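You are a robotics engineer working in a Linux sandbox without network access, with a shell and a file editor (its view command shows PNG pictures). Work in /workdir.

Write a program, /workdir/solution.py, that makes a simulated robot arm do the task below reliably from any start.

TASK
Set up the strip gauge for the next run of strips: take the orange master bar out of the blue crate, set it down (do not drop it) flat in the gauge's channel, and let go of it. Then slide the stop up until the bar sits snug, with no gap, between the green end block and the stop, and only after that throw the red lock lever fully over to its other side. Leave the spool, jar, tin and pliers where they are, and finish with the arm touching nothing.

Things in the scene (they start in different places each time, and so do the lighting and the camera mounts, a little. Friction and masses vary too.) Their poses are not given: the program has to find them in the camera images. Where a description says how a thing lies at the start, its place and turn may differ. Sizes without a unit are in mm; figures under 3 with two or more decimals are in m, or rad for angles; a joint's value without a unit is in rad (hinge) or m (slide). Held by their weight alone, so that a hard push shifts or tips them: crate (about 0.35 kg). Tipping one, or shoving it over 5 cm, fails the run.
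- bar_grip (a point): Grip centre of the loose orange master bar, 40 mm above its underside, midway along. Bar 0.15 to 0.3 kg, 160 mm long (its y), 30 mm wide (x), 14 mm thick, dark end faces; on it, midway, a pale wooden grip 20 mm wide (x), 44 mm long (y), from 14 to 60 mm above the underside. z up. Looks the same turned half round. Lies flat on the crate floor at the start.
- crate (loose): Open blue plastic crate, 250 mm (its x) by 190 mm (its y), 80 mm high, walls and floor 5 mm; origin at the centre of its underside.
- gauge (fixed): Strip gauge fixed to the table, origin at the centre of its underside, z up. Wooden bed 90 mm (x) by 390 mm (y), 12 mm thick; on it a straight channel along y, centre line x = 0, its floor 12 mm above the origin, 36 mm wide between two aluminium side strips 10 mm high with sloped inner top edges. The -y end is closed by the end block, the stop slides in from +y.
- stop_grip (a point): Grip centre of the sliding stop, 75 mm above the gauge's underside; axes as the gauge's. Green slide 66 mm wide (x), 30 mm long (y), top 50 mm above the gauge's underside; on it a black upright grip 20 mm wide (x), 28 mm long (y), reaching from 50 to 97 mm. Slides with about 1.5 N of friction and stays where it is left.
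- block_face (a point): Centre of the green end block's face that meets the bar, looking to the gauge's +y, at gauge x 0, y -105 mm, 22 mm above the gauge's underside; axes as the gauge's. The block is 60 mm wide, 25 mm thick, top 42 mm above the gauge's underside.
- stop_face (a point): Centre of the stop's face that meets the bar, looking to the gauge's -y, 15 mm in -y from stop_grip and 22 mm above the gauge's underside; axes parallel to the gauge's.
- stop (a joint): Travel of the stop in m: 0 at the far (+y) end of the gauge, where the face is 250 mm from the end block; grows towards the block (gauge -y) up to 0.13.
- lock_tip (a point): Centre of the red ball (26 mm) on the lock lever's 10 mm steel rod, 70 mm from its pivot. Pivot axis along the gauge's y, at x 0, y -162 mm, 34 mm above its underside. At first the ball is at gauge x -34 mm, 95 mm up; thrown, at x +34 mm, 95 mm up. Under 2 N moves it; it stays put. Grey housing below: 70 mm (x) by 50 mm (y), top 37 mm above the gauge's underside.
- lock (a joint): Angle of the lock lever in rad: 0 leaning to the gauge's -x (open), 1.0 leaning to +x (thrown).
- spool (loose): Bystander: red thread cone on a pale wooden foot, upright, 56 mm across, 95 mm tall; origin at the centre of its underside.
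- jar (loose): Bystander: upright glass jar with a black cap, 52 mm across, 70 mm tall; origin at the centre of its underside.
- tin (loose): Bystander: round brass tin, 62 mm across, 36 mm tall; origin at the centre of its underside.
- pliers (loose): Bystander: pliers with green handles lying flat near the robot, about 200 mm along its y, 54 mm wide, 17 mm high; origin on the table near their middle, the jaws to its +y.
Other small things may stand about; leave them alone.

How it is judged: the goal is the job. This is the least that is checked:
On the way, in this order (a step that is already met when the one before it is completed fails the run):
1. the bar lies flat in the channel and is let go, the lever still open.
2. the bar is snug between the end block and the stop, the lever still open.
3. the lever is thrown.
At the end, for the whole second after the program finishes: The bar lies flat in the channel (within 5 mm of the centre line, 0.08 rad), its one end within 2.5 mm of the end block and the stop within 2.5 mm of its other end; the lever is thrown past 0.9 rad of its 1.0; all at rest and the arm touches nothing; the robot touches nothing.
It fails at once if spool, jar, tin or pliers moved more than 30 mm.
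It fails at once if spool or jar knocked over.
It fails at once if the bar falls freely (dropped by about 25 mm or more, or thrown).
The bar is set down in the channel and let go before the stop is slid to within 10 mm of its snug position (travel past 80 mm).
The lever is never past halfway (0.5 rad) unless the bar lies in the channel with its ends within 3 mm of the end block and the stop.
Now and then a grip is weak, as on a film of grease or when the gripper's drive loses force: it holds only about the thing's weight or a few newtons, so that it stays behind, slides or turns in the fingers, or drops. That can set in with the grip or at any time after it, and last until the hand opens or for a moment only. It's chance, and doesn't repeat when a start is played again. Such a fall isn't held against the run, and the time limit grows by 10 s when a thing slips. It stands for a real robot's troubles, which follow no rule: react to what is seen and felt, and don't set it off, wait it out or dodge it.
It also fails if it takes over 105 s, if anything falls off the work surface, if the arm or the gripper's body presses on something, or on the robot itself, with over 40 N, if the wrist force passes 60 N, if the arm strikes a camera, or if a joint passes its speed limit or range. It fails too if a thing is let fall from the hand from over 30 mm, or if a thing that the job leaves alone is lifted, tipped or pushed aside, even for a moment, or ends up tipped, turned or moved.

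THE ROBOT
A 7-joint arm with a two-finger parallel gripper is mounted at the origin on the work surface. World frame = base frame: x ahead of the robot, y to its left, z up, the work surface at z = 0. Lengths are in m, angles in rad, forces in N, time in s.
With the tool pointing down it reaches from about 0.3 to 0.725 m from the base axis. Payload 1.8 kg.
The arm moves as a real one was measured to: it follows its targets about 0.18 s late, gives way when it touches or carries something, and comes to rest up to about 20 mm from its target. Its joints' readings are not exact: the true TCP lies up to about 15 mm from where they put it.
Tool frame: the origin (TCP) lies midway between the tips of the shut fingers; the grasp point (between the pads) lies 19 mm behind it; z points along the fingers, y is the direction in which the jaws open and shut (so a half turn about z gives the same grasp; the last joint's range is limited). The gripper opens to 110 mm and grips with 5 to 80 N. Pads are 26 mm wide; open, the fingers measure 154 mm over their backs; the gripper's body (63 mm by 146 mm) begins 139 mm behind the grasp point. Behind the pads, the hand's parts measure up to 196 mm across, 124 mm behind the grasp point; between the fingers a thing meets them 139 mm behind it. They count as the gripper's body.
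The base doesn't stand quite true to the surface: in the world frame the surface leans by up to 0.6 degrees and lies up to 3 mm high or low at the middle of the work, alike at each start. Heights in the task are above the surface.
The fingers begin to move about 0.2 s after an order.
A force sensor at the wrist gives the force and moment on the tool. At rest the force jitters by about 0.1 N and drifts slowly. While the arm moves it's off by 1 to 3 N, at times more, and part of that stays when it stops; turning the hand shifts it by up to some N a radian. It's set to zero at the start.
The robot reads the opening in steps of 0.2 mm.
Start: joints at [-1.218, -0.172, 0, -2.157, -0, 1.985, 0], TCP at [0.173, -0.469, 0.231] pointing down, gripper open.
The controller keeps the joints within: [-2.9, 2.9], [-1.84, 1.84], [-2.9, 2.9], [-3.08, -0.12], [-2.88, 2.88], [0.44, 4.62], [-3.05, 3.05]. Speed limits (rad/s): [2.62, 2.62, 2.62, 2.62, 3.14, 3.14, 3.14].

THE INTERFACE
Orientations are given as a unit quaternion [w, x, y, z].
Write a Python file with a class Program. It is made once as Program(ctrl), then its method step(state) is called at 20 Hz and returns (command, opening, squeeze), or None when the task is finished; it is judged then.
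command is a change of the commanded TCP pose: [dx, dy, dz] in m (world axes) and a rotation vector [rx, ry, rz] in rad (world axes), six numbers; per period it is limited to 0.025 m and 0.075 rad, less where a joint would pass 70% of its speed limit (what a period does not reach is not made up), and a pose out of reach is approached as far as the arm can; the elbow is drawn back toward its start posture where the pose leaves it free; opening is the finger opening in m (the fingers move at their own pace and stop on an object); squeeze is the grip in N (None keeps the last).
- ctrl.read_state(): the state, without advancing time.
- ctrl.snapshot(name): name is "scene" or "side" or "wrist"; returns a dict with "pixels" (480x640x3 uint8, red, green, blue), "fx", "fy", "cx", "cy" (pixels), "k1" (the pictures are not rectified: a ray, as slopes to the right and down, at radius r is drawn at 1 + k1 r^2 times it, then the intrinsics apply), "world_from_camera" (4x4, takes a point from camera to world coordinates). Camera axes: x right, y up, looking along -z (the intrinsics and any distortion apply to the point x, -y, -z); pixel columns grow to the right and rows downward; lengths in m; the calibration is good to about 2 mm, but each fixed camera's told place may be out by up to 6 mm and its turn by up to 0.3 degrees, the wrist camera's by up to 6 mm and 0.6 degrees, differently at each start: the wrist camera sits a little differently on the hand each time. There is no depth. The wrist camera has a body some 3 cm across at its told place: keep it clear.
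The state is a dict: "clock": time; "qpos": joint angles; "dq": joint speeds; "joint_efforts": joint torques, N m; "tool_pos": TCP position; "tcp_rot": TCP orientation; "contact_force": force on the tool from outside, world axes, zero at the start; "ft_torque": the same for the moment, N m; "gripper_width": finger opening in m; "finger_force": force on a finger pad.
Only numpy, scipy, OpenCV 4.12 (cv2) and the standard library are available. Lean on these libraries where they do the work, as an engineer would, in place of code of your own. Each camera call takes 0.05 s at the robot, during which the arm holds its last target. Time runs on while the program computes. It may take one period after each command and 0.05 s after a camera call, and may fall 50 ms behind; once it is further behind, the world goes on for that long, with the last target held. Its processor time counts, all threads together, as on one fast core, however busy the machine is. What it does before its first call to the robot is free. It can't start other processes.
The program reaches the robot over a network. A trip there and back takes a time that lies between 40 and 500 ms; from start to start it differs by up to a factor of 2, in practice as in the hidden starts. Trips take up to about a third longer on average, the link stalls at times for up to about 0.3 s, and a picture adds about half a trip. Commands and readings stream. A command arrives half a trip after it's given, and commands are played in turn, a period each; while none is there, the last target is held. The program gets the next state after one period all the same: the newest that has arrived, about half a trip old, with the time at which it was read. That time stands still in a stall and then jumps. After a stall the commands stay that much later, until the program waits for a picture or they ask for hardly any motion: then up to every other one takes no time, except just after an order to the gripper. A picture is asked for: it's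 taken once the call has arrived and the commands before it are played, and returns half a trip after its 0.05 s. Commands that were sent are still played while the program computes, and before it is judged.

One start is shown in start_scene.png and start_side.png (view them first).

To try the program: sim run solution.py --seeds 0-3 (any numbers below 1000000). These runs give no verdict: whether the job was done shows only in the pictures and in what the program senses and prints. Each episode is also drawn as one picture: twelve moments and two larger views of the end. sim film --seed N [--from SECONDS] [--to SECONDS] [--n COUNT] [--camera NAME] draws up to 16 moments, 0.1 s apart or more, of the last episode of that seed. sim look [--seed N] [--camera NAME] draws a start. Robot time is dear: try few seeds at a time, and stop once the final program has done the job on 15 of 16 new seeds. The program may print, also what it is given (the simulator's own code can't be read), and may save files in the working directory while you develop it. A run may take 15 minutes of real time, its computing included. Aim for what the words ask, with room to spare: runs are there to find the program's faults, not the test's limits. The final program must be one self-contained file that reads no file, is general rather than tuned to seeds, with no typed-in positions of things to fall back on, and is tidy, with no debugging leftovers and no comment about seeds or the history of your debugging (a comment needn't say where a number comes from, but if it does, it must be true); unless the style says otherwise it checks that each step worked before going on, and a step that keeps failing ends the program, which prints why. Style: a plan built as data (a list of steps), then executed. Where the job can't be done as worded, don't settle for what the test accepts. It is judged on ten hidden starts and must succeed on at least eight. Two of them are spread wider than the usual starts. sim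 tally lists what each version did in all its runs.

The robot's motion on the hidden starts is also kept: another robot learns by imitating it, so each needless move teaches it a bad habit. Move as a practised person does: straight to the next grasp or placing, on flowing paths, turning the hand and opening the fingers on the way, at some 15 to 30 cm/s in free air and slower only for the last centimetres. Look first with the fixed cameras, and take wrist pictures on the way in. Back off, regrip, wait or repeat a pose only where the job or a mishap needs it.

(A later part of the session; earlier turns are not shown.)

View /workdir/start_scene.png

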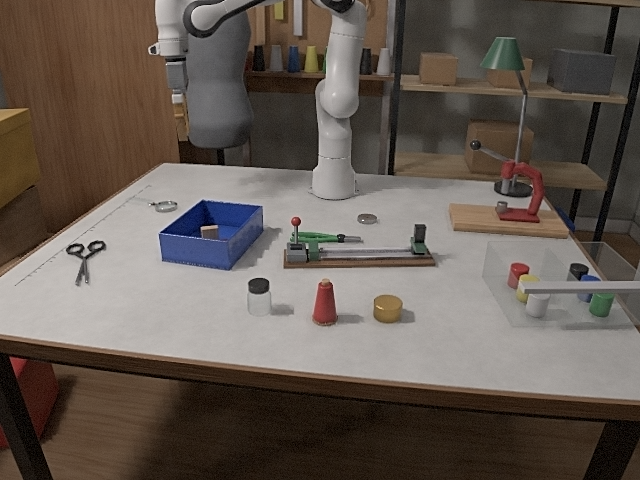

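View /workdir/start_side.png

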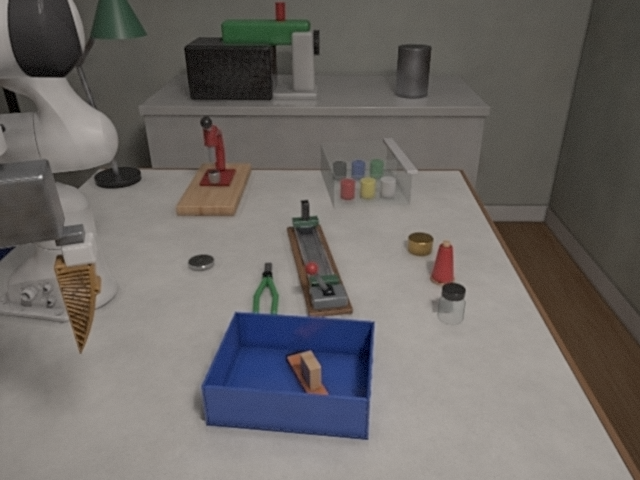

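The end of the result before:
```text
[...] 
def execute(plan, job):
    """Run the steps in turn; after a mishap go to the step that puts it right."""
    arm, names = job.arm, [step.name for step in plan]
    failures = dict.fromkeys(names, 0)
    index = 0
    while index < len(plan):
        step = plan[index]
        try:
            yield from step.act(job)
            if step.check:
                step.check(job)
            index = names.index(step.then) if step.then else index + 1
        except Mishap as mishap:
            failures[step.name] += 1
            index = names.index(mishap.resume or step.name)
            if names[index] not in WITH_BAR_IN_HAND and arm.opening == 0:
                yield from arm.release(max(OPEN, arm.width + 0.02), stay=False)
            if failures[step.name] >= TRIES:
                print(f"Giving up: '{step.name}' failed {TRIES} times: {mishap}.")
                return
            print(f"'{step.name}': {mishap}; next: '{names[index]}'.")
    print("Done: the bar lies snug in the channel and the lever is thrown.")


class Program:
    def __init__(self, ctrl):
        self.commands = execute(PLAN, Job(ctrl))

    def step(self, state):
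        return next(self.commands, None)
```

View /workdir/pics/look_33.png

View /workdir/pics/look_34.png

```bash
cd /workdir; sed -n 322,560p solution.py
```

```bash
cd /workdir; sed -n 560,790p solution.py; cat dev/t7.py dev/snap.py
```

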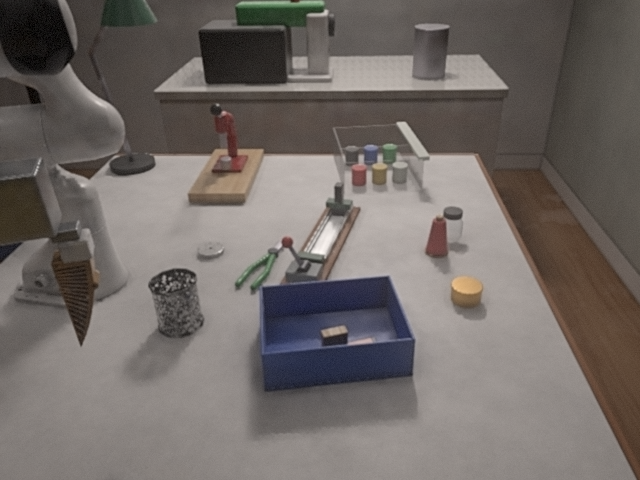

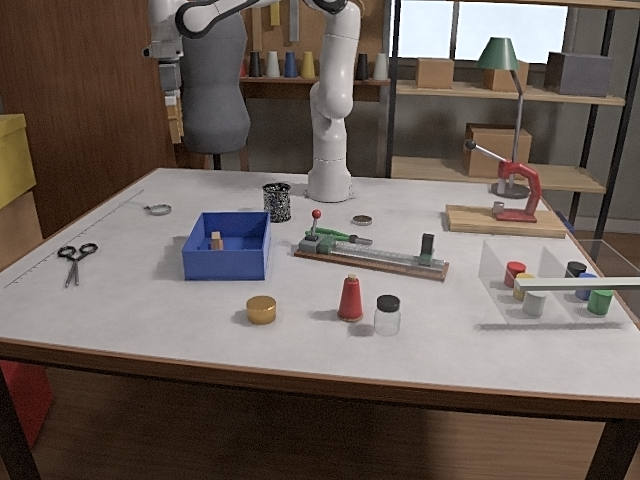

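```text


def bar_guesses(view, floor):
    """Poses of the bar, standing and toppled, suggested by the brightest orange patches."""
    warmth = view.rgb[..., 0] - view.rgb[..., 2]
    orange = view.mask("orange")
    if not orange.any():
        return
    bright = np.uint8(orange & (warmth > 0.55 * np.percentile(warmth[orange > 0], 98)))
    for patch in list(blobs(cv2.morphologyEx(bright, cv2.MORPH_CLOSE, np.ones((5, 5))), 300))[:3]:
        flat = view.on_plane(cv2.convexHull(patch.astype(np.int32)), floor + 0.02)[:, :2]
        (x, y), (a, b), degrees = cv2.minAreaRect(flat.astype(np.float32))
        T = pose(x, y, floor, np.radians(degrees) + (np.pi / 2 if a > b else 0))
        missing = BAR_HALF - max(a, b) / 2
        for dy in (-missing, missing) if missing > 0.02 else (0,):
            yield from (T @ pose(y=dy) @ lie for lie in (np.eye(4), TOPPLED, pose(yaw=np.pi) @ TOPPLED))


def find_moved_bar(before, now):
    """Where a fixed camera shows a patch of orange that it did not show before, or None."""
    warmer = (now.rgb - before.rgb) @ np.float32(WARM) > 0.15
    places = (now.on_plane(patch.mean(0), 0.02)[0] for patch in blobs(np.uint8(now.mask("orange") & warmer), 40))
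    return next((place for place in places if 0.25 < np.hypot(*place[:2]) < 0.8), None)


def shows_bare_table(view, points):
    """For each point of the table, whether the picture is plain and grey there."""
    brightness = view.rgb.mean(2)
    contrast = cv2.morphologyEx(brightness, cv2.MORPH_GRADIENT, np.ones((7, 7))) / (brightness + 0.01)
    plain = np.float32((contrast < 0.22) & (np.ptp(view.rgb, axis=2) < 0.15 * brightness) & (brightness > 0.35))
    plain[[0, -1]] = plain[:, [0, -1]] = 0
    return sample(plain, view.project(points)) > 0.5


def find_bare_spots(views):
    """Poses on the table with room for the bar along y and for a hand that leans toward -x."""
    footprint = np.r_[grid(np.linspace(-0.07, 0.05, 11), np.linspace(-0.1, 0.1, 17), [0]),
                      grid(np.linspace(-0.17, -0.08, 7), np.linspace(-0.075, 0.075, 11), [0])]
    spots = [pose(yaw=bearing) @ pose(x=reach, yaw=yaw) for bearing in np.arange(-1.2, 1.0, 0.08)
             for reach in np.arange(0.4, 0.62, 0.04) for yaw in (-1.9, -1.5, -1.1, 1.1, 1.5, 1.9)]
    points = np.array([apply(spot, footprint) for spot in spots])
    bare = np.any([shows_bare_table(view, points) for view in views], axis=0).all(1)
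    return [spot for spot, free in zip(spots, bare) if free]


def find_gauge(views):
    """The gauge's pose: around a red ball, the yaw at which bed and block show their colours."""
    marks = {"wood": grid((-0.04, 0.04), np.linspace(-0.1, 0.185, 16), [0.012]),
             "green": grid(np.linspace(-0.022, 0.022, 5), [-0.117], [0.042]),
             "red": ball_at(0)[None]}
    maps = [(view, points, cv2.GaussianBlur(view.mask(colour).astype(np.float32), (0, 0), 2))
            for view in views for colour, points in marks.items()]

    def at_ball(p):
        return pose(p[0], p[1], 0, p[2]) @ pose(*-ball_at(0)[:2])

    def costs(candidates):
        Ts = np.array([at_ball(p) for p in candidates])
        return -sum(np.log(0.1 + sample(seen, view.project(
            points @ Ts[:, :3, :3].transpose(0, 2, 1) + Ts[:, None, :3, 3])).mean(1)) for view, points, seen in maps)

    balls = [view.on_plane(patch.mean(0), ball_at(0)[2])[0, :2]
             for view in views for patch in blobs(view.mask("red"), 25, 400)]
    starts = [(x, y, yaw) for x, y in balls if 0.2 < np.hypot(x, y) < 0.85 and x > 0
              for yaw in np.arange(-np.pi, np.pi, 0.03)]
    best = polish(lambda p: costs([p])[0], starts[np.argmin(costs(starts))], 0.004) if starts else None
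    if best is None or best.fun > 8:
        raise Mishap("no gauge in view")
    return at_ball(best.x)


def find_lock(view, gauge):
    """The lever's angle, or None if its ball does not show anywhere along its arc."""
    locks = np.linspace(-0.06, 1.06, 113)
    rims = np.array([view.project(apply(gauge, view.ball(gauge, ball_at(lock)).points)) for lock in locks])
    normals = rims - rims.mean(1, keepdims=True)
    normals /= np.linalg.norm(normals, axis=2, keepdims=True)
    score = edge_score(view, rims, normals, np.tile(RED, (rims.shape[1], 1)), 4)
    return locks[score > score.max() - 0.03].mean() if score.max() > 0.3 else None


def mount_correction(shot, mount, opening):
    """How the wrist camera really sits, from where the fingertips show in its picture."""
    view = View(shot)
    tips = [Part(apply(inv(mount), finger), DARK_WARM, apply(inv(mount), finger[finger[:, 2] < 0]))
            for finger in fingers(opening)]
    T, found = fit(view, view.pose, tips, [0.004] * 3 + [0.006] * 3, 24)
    if found < 0.5:
        raise Mishap("the fingertips do not show in the wrist picture")
    return inv(T) @ view.pose


# ---------------------------------------------------------------- the arm

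PERIOD = 0.05
START_JOINTS = np.array([-1.218, -0.172, 0, -2.157, 0, 1.985, 0])
# For each link: offset across, offset along the joint's axis, quarter turns about x.
LINKS = [(0, 0.333, 0), (0, 0, -1), (0, 0.316, 1), (0.0825, 0, 1), (-0.0825, 0.384, -1), (0, 0, 1), (0.088, 0, 1)]
FLANGE, TOOL = 0.107, 0.3483     # along the last joint's axis
LAST_JOINT_RANGE = 2.9
JOINT_STEP = 0.62 * PERIOD * np.repeat([2.62, 3.14], [4, 3])    # the controller cuts off what passes 70%
DOWN = np.diag([1.0, -1, -1, 1])

# The arm's springs, friction and sag, fitted to its recorded motion and torques.
JOINT_SPRINGS = np.diag([40, 30, 50, 25, 35, 25, 10])
FLANGE_SPRINGS = np.diag([400, 400, 400, 15, 15, 15])
FRICTION = np.array([0.65, 0.9, 0.5, 0.9, 0.82, 0.52, 0.47])
SAG = np.array([0, 0, 2.5])
ELBOW_PULL = 0.035

FAST, BRISK, SLOW = 0.28, 0.14, 0.04
TURN_SPEED, LEAN_SPEED = 1.25, 0.5
SMOOTHING = np.hanning(12)[1:-1] / np.hanning(12).sum()


def kinematics(q):
    """The TCP's pose, and the Jacobians of the TCP and of the flange."""
    T, frames = np.eye(4), []
    for (a, d, quarter), angle in zip(LINKS, q):
        c = 1 - abs(quarter)
        T = T @ np.array([[1, 0, 0, a], [0, c, -quarter, 0], [0, quarter, c, 0], [0, 0, 0, 1]]) @ pose(z=d, yaw=angle)
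        frames.append(T)
    axes, origins = np.array(frames)[:, :3, 2], np.array(frames)[:, :3, 3]
    return T @ pose(z=TOOL), *(np.c_[np.cross(axes, apply(T, (0, 0, z)) - origins), axes].T for z in (TOOL, FLANGE))


def difference(A, B):
    """The shift and the rotation vector, in world axes, that take the pose B to A."""
    return np.r_[A[:3, 3] - B[:3, 3], Rotation.from_matrix(A[:3, :3] @ B[:3, :3].T).as_rotvec()]


def moved(T, change):
    """The pose T after a shift and a rotation in world axes."""
    out = twist(np.r_[0, 0, 0, change[3:]]) @ T
    out[:3, 3] = T[:3, 3] + change[:3]
    return out


def last_joint(T):
    """About the angle that the last joint has with the tool at T."""
    return wrap(np.arctan2(T[1, 3], T[0, 3]) - yaw_of(moved(T, np.r_[0, 0, 0, -lean_of(-T[:3, 2])])))


def to_path(T):
    """A tool pose as a path point: place, lean about x and y, and a yaw that the last joint allows."""
    yaw = np.arctan2(T[1, 3], T[0, 3]) - np.clip(last_joint(T), -LAST_JOINT_RANGE, LAST_JOINT_RANGE)
    return np.r_[T[:3, 3], lean_of(-T[:3, 2])[:2], yaw]


def from_path(p):
    return twist(np.r_[p[:5], 0]) @ pose(yaw=p[5]) @ DOWN


def at_height(T, z):
    return pose(z=z - T[2, 3]) @ T


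class Arm:
    """Follows smooth paths. The moves are generators that yield one command each period.

    The arm is soft and its joints stick, so each command leads the path by the stretch that
    the springs need to beat friction and load. A slow trim takes out the error that is left.
    """

    def __init__(self, ctrl):
        self.ctrl = ctrl
        self.state = ctrl.read_state()
        self.read_at = None
        self.trips = []
        self.q = START_JOINTS.copy()            # the joints that go with the path
        self.sent = kinematics(self.q)[0]       # the pose the controller has been told
        self.goal = to_path(self.sent)          # the newest path point, before smoothing
        self.recent = deque([self.goal] * len(SMOOTHING), maxlen=len(SMOOTHING))
        self.history = deque([(self.state["clock"], self.goal)], maxlen=40)
        self.sliding = np.zeros(7)              # which way each joint last moved, from -1 to 1
        self.trim, self.free_from = np.zeros(6), 0.0
        self.force, self.wanted_force = np.zeros(3), np.zeros(3)
        self.felt, self.unloaded = deque(maxlen=3), np.zeros(3)
        self.opening, self.squeeze = self.state["gripper_width"], None
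        self.watch = None                       # called each period; may raise a Mishap

    @property
    def tool(self):
        T = pose(*self.state["tool_pos"])
        T[:3, :3] = Rotation.from_quat(self.state["tcp_rot"], scalar_first=True).as_matrix()
        return T

    @property
    def width(self):
        return self.state["gripper_width"]

    @property
    def delay(self):
        """Time from a command to the reading that shows the arm following it."""
        return np.median(self.trips) + 0.21

    def snapshot(self, camera):
        before = self.ctrl.read_state()["clock"]
        shot = self.ctrl.snapshot(camera)
        self.state = self.ctrl.read_state()
        if len(self.trips) < 3:
            self.trips.append(np.clip((self.state["clock"] - before - PERIOD) / 1.4, 0.04, 0.6))
        return shot

    def resync(self):
        """At rest in free air: if the controller dropped motion at its limits, command it again."""
        error = difference(self.tool, from_path(self.goal))
        if self.at_rest(0.04) and (np.linalg.norm(error[:3]) > 0.018 or np.linalg.norm(error[3:]) > 0.07):
            self.sent = moved(self.sent, error)
            self.free_from = self.state["clock"] + self.delay + 0.3

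    def meant(self, dt):
        """The path point that the newest reading should show, dt seconds from now."""
        times, points = map(np.array, zip(*self.history))
        return np.array([np.interp(self.state["clock"] - self.delay + dt, times, column) for column in points.T])

    def adjust_trim(self):
        """Take up the path error, but only where the lag of a move cannot explain it."""
        long_before, before, wanted, after = map(self.meant, (-0.5, -0.15, 0, 0.15))
        velocity = (after - before) / 0.3
        lately = np.maximum(np.abs(velocity), np.abs(wanted - long_before) / 0.5)
        error = difference(from_path(wanted), self.tool)
        error[:3] -= velocity[:3] * (error[:3] @ velocity[:3]) / (velocity[:3] @ velocity[:3] + 0.01 ** 2)
        error[2] /= 1 + (lately[2] / 0.03) ** 2
        error[5] /= 1 + (lately[5] / 0.05) ** 2
        band = np.repeat([0.0004, 0.003], 3)
        gain = 0.6 / self.delay / (1 + np.sum((lately[:5] / (0.025, 0.025, 0.12, 0.08, 0.08)) ** 2))
        self.trim += gain * PERIOD * (error - np.clip(error, -band, band))
        self.trim = np.clip(self.trim, -np.repeat([0.015, 0.04], 3), np.repeat([0.015, 0.04], 3))

    def tick(self):
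        """One period toward the goal."""
        self.state = self.ctrl.read_state()
        if self.state["clock"] != self.read_at:
            self.read_at = self.state["clock"]
            self.felt.append(np.array(self.state["contact_force"]))
            if self.read_at > self.free_from:
                self.adjust_trim()
        self.recent.append(self.goal)
```

```text
        self.recent.append(self.goal)
        point = SMOOTHING @ np.array(self.recent)
        self.history.append((max(self.state["clock"], self.history[-1][0] + PERIOD), point))
        target = moved(from_path(point), self.trim)

        T, J, J_flange = kinematics(self.q)
        inverse = J.T @ inv(J @ J.T + 1e-4 * np.eye(6))
        dq = inverse @ difference(target, T) - (np.eye(7) - inverse @ J)[:, 2] * ELBOW_PULL * self.q[2]
        self.q = self.q + dq / max(1, *np.abs(dq) / JOINT_STEP)
        self.sliding = np.clip(self.sliding + np.clip(dq / 0.0015, -0.5, 0.5), -1, 1)
        self.force += np.clip(self.wanted_force - self.force, -1, 1)
        torque = FRICTION * self.sliding + J[:3].T @ (SAG + self.force)
        lead = J @ np.linalg.solve(JOINT_SPRINGS + J_flange.T @ FLANGE_SPRINGS @ J_flange, torque)

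        change = difference(moved(target, lead), self.sent)
        change /= max(1, np.linalg.norm(change[:3]) / 0.024, np.linalg.norm(change[3:]) / 0.073,
                      *np.abs(inverse @ change) / JOINT_STEP)
        self.sent = moved(self.sent, change)
        yield change, self.opening, self.squeeze
        if self.watch:
            self.watch()

    def move(self, *legs, stop=True):
        """Go through the legs, each a tool pose and a speed, rounding the corners."""
        for T, speed in legs:
            start, end = self.goal, to_path(T)
            shift, lean, turn = map(np.linalg.norm, np.split(end - start, [3, 5]))
            duration = max(shift / speed, lean / LEAN_SPEED, turn / TURN_SPEED)
            n = max(int(np.ceil(duration / PERIOD)), 1)
            for i in range(n):
                self.goal = start + (end - start) * (i + 1) / n
                yield from self.tick()
        if stop:
            yield from self.halt()

    def halt(self):
        """Let the smoothed path run out at the goal."""
        while not np.array_equal(self.recent[1], self.goal):
            yield from self.tick()

    def wait(self, at_least, done=lambda: True, patience=1.0):
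        """Hold until the readings are `at_least` newer than the last command and `done` holds."""
        ready = self.history[-1][0] + at_least
        while self.state["clock"] < ready or (not done() and self.state["clock"] < ready + patience):
            yield from self.tick()

    def at_rest(self, speed=0.008):
        return np.linalg.norm(kinematics(self.state["qpos"])[1][:3] @ self.state["dq"]) < speed

    def feel(self):
        return np.mean(self.felt, axis=0)

    def press(self, direction, force, lean=0.0):
        """End the move against something; True once it pushes back with `force` and all is still.

        lean: a force to add along the direction as the move ends.
        """
        def blocked():
            return (self.unloaded - self.feel()) @ direction > force and self.at_rest()

        for _ in range(len(SMOOTHING) // 2):
            yield from self.tick()
        self.wanted_force = self.wanted_force + lean * np.array(direction)
        yield from self.halt()
        yield from self.wait(0, blocked, patience=self.delay + 0.6)
        return blocked()

    def expect_contact(self):
        """Stop trimming, and note what the force sensor reads before the contact."""
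        self.free_from, self.unloaded = np.inf, self.feel()

    def leave_contact(self):
        """Trim again, once the readings have caught up with the move out of the contact."""
        self.free_from = min(self.free_from, self.history[-1][0] + self.delay)

    def grip(self, squeeze):
        self.expect_contact()
        self.opening, self.squeeze = 0.0, squeeze
        yield from self.wait(self.delay, lambda: self.state["finger_force"] > 0.6 * squeeze, patience=0.6)

    def release(self, opening, stay=True):
        """Stop leaning and open the fingers; with `stay`, hold where the contact has stopped the hand."""
        if stay:
            self.goal = np.r_[self.tool[:3, 3], self.goal[3:]]
        self.opening, self.watch, self.wanted_force = opening, None, np.zeros(3)
        for _ in range(5):
            yield from self.tick()


# ---------------------------------------------------------------- the job

HOVER = 0.145           # TCP height that clears everything on the table
GRASP_HEIGHT = 0.025    # TCP above the bar's underside
SET_GAP = 0.009         # left between bar and end block; the stop closes it
OPEN = 0.046
BAR_TURNS = np.linspace(-0.24, 0.24, 7)
SQUEEZE = 40.0
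BAR_WEIGHT = 2.2

# A grasp of the bar: its tool pose, the wooden grip's size between the pads, the opening to
# come in with, and the tool pose to look from first.
Grasp = namedtuple("Grasp", "tool span opening lookout")


def is_toppled(bar):
    return bar[2, 2] < 0.6


class Job:
    """What is known of the scene, and the steps that act on it."""

    def __init__(self, ctrl):
        self.arm = Arm(ctrl)
        self.mount = self.correction = None
        self.first_views = {}
        self.crate = self.bar = self.gauge = self.stop = None
        self.lock = 0.0
        self.grasp = self.held = None
        self.disturbed = False      # the bar is no longer as it lay at the start
        self.misses = 0             # wrist pictures without the bar; after each, look from higher up
        self.pushed_home = False    # the stop was felt to come up hard against the bar
        # The hand is turned a little from what the joints read, so a wrist picture shows the
        # world turned by this rotation vector about the place the picture was taken from.
        self.askew, self.seen_from = np.zeros(3), np.zeros(3)

    # ---- seeing

    def look(self):
        """A wrist picture without the fingers in it, and the tool pose it was taken from."""
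        shot = self.arm.snapshot("wrist")
        self.arm.resync()
        view, tool = View(shot, self.correction), shot["world_from_camera"] @ inv(self.mount)
        for finger in fingers(self.arm.width, 0.14, 0.06):
            view.hide(apply(tool, finger))
        self.seen_from = tool[:3, 3]
        return view, tool

    def see_crate(self, view):
        crate, found = fit(view, self.crate, [CRATE], [0.015] * 3 + [0.025, 0.025, 0.05], 48)
        if found > 0.6:
            self.crate, self.askew[:2] = crate, lean_of(crate[:3, 2])[:2]

    def see_gauge(self, view, rough=False):
        parts = [BED, BLOCK, view.ball(self.gauge, ball_at(self.lock))]
        if rough:
            gauge, found = fit(view, self.gauge, parts, [0.015] * 3 + [0.012, 0.035, 0.03], 60, (-0.04, 0, 0.04))
        else:
            gauge, found = fit(view, self.gauge, parts, [0.006, 0.004, 0.003, 0.008, 0.008, 0.01], 21)
        if found < 0.4:
            raise Mishap("the gauge does not show in the wrist picture")
        self.gauge, self.askew[:2] = gauge, lean_of(gauge[:3, 2])[:2]

    def see_gauge_again(self):
        """Take a picture further along the gauge; its seeming drift sideways tells the hand's yaw error."""
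        before = self.seen_from
        view, _ = self.look()
        step = self.seen_from - before
        expected = self.gauge = pose(*-np.cross(self.askew, step)) @ self.gauge
        self.see_gauge(view)
        along = step @ self.gauge[:3, 1]
        if abs(along) > 0.1:
            drift = (apply(inv(expected), self.seen_from) - apply(inv(self.gauge), self.seen_from))[0]
            self.askew[2] = np.clip(self.askew[2] + drift / along, -0.06, 0.06)
        return view

    def see_stop(self, view):
        """Update the stop's pose, searching the whole of its travel."""
        def score(T):
            points, normals, tints = outline(view, T, STOP)
            if len(points) < 12:
                return -1
            return edge_score(view, view.project(apply(T, points))[None], normals, tints, 3)[0] * np.sqrt(len(points))

        guess = max((self.gauge @ pose(y=y) for y in np.arange(STOP_SNUG - 0.02, STOP_FAR + 0.008, 0.002)), key=score)
        stop, found = fit(view, guess, STOP, [0.002, 0.005, 0.002] + [0.003] * 3, 6)
        if found < 0.3:
            raise Mishap("the stop does not show in the wrist picture")
        self.stop = stop

    def see_bar_in_channel(self, view):
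        """How far along the gauge the bar's middle is; a mishap unless it lies flat in the channel."""
        guess = self.gauge @ pose(0, (inv(self.gauge) @ self.bar)[1, 3], CHANNEL_FLOOR)
        self.bar, found = fit(view, guess, BAR, [0.005, 0.01, 0.002, 0.003, 0.003, 0.04], 24)
        ends = apply(inv(self.gauge) @ self.bar, [(0, -BAR_HALF, 0), (0, BAR_HALF, 0)])
        if found < 0.45 or np.abs(ends[:, 0]).max() > 0.0055 or ends[:, 2].max() > CHANNEL_FLOOR + 0.007:
            self.disturbed = True
            raise Mishap("the bar does not lie flat in the channel", "reach for the bar")
        return ends[:, 1].mean()

    def see_bar_in_crate(self, view):
        """Update the pose of the bar as it lies at the start; False if it does not show."""
        best = 0.55
        for guess in [self.bar, *(T for T in bar_guesses(view, CRATE_FLOOR) if not is_toppled(T))]:
            x, y, _ = apply(inv(self.crate), guess[:3, 3])
            on_floor = self.crate @ pose(x, y, CRATE_FLOOR, yaw_of(guess) - yaw_of(self.crate))
            bar, found = fit(view, on_floor, BAR, [0.015, 0.015, 0.002, 0.004, 0.004, 0.1], 45, BAR_TURNS)
            if found > best:
                best, self.bar = found, bar
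            if best > 0.75:
                break
        return best > 0.55

    def see_fallen_bar(self, view):
        """Update the pose of a bar that may lie anywhere, tilted or toppled; False if it does not show."""
        def shows(colour, bar, points):
            return sample(np.float32(view.mask(colour)), view.project(apply(bar, points))[None]).mean() > 0.24

        best = 0.65
        for guess in [self.bar, *bar_guesses(view, 0.0)]:
            parts, turns = (BAR_ON_SIDE, (0,)) if is_toppled(guess) else (BAR, BAR_TURNS)
            bar, found = fit(view, guess, parts, [0.015, 0.015, 0.015, 0.1, 0.05, 0.1], 45, turns)
            if (found > best and shows("orange", bar, grid([0], (-0.06, -0.045, 0.045, 0.06), [0.007]))
                    and shows("wood", bar, grid([0], (-0.012, 0, 0.012), (0.045, 0.054)))):
                best, self.bar = found, bar
            if best > 0.9:
                break
        return best > 0.65

    def spot_bar(self):
        """Get the place of a bar that has fallen out of the wrist camera's sight."""
        for camera, before in self.first_views.items():
            place = find_moved_bar(before, View(self.arm.snapshot(camera)))
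            if place is not None and np.linalg.norm((place - self.seen_from)[:2]) > 0.06:
                self.bar, self.disturbed = pose(*place[:2], 0, self.arm.goal[5] + np.pi / 2), True
                return
        raise Mishap("the bar is not to be seen in a pose that can be gripped")

    def watch_bar(self):
        if self.arm.width < self.grasp.span - 0.008:
            self.bar = at_height(from_path(self.arm.meant(-0.4)) @ self.held, self.bar[2, 3])
            self.disturbed = True
import glob
from an import *
ims=[]
for f in sorted(glob.glob('data/r*.pkl'))+sorted(glob.glob('data/snap*')):
    d=pickle.load(open(f,'rb')); S=[d['pics'][i][1] for i in ((0,1) if d['pics'][0][0]=='scene' else (1,0))] if 'pics' in d else [d['scene'],d['side']]
    V=[View(s) for s in S]; import time; t=time.time(); C=find_crate(V[1]); B=find_bar_in_crate(V[1],C); t=time.time()-t
    ref=[e[3]['bar'] for e in d.get('ev',[]) if e[0]=='grip the bar']
    if ref: print(f,(ref[0]-B)[:2,3]*1e3,round(wrap(yaw_of(ref[0])-yaw_of(B),np.pi),2),round(t,2))
    im=cv2.resize(S[1]['pixels'][...,::-1],None,fx=2,fy=2); v=V[1]
    for x in (BAR_ORANGE.points[1::2],BAR_GRIP[1::2]): cv2.polylines(im,[cv2.convexHull((v.project(apply(B,x))*32).astype(np.int32))],True,(0,255,255),1,cv2.LINE_AA,4)
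    u,w=(v.project(C[:3,3]+[0,0,.04])*2).astype(int); ims.append(cv2.getRectSubPix(im,(340,220),(float(u),float(w-20))))
ims+=[ims[0]*0]*(-len(ims)%6)
cv2.imwrite('pics/z.png',np.vstack([np.hstack(ims[i:i+6]) for i in range(0,len(ims),6)]))
import pickle, time, os, numpy as np
class Program:
    def __init__(s, ctrl):
        s.c=ctrl
    def step(s, st):
        d={'st':st}
        for n in ('scene','side','wrist'):
            d[n]=s.c.snapshot(n); print(n, s.c.read_state()['clock'])
        k=len([f for f in os.listdir('/workdir/data') if f.startswith('snap')])
        pickle.dump(d,open('/workdir/data/snap_%d.pkl'%time.time_ns(),'wb'))
        np.set_printoptions(precision=4,suppress=True)
        if k<2:
            print(st)
            for n in ('scene','side','wrist'): print(n,{a:b for a,b in d[n].items() if a!='pixels'})
        return None
```

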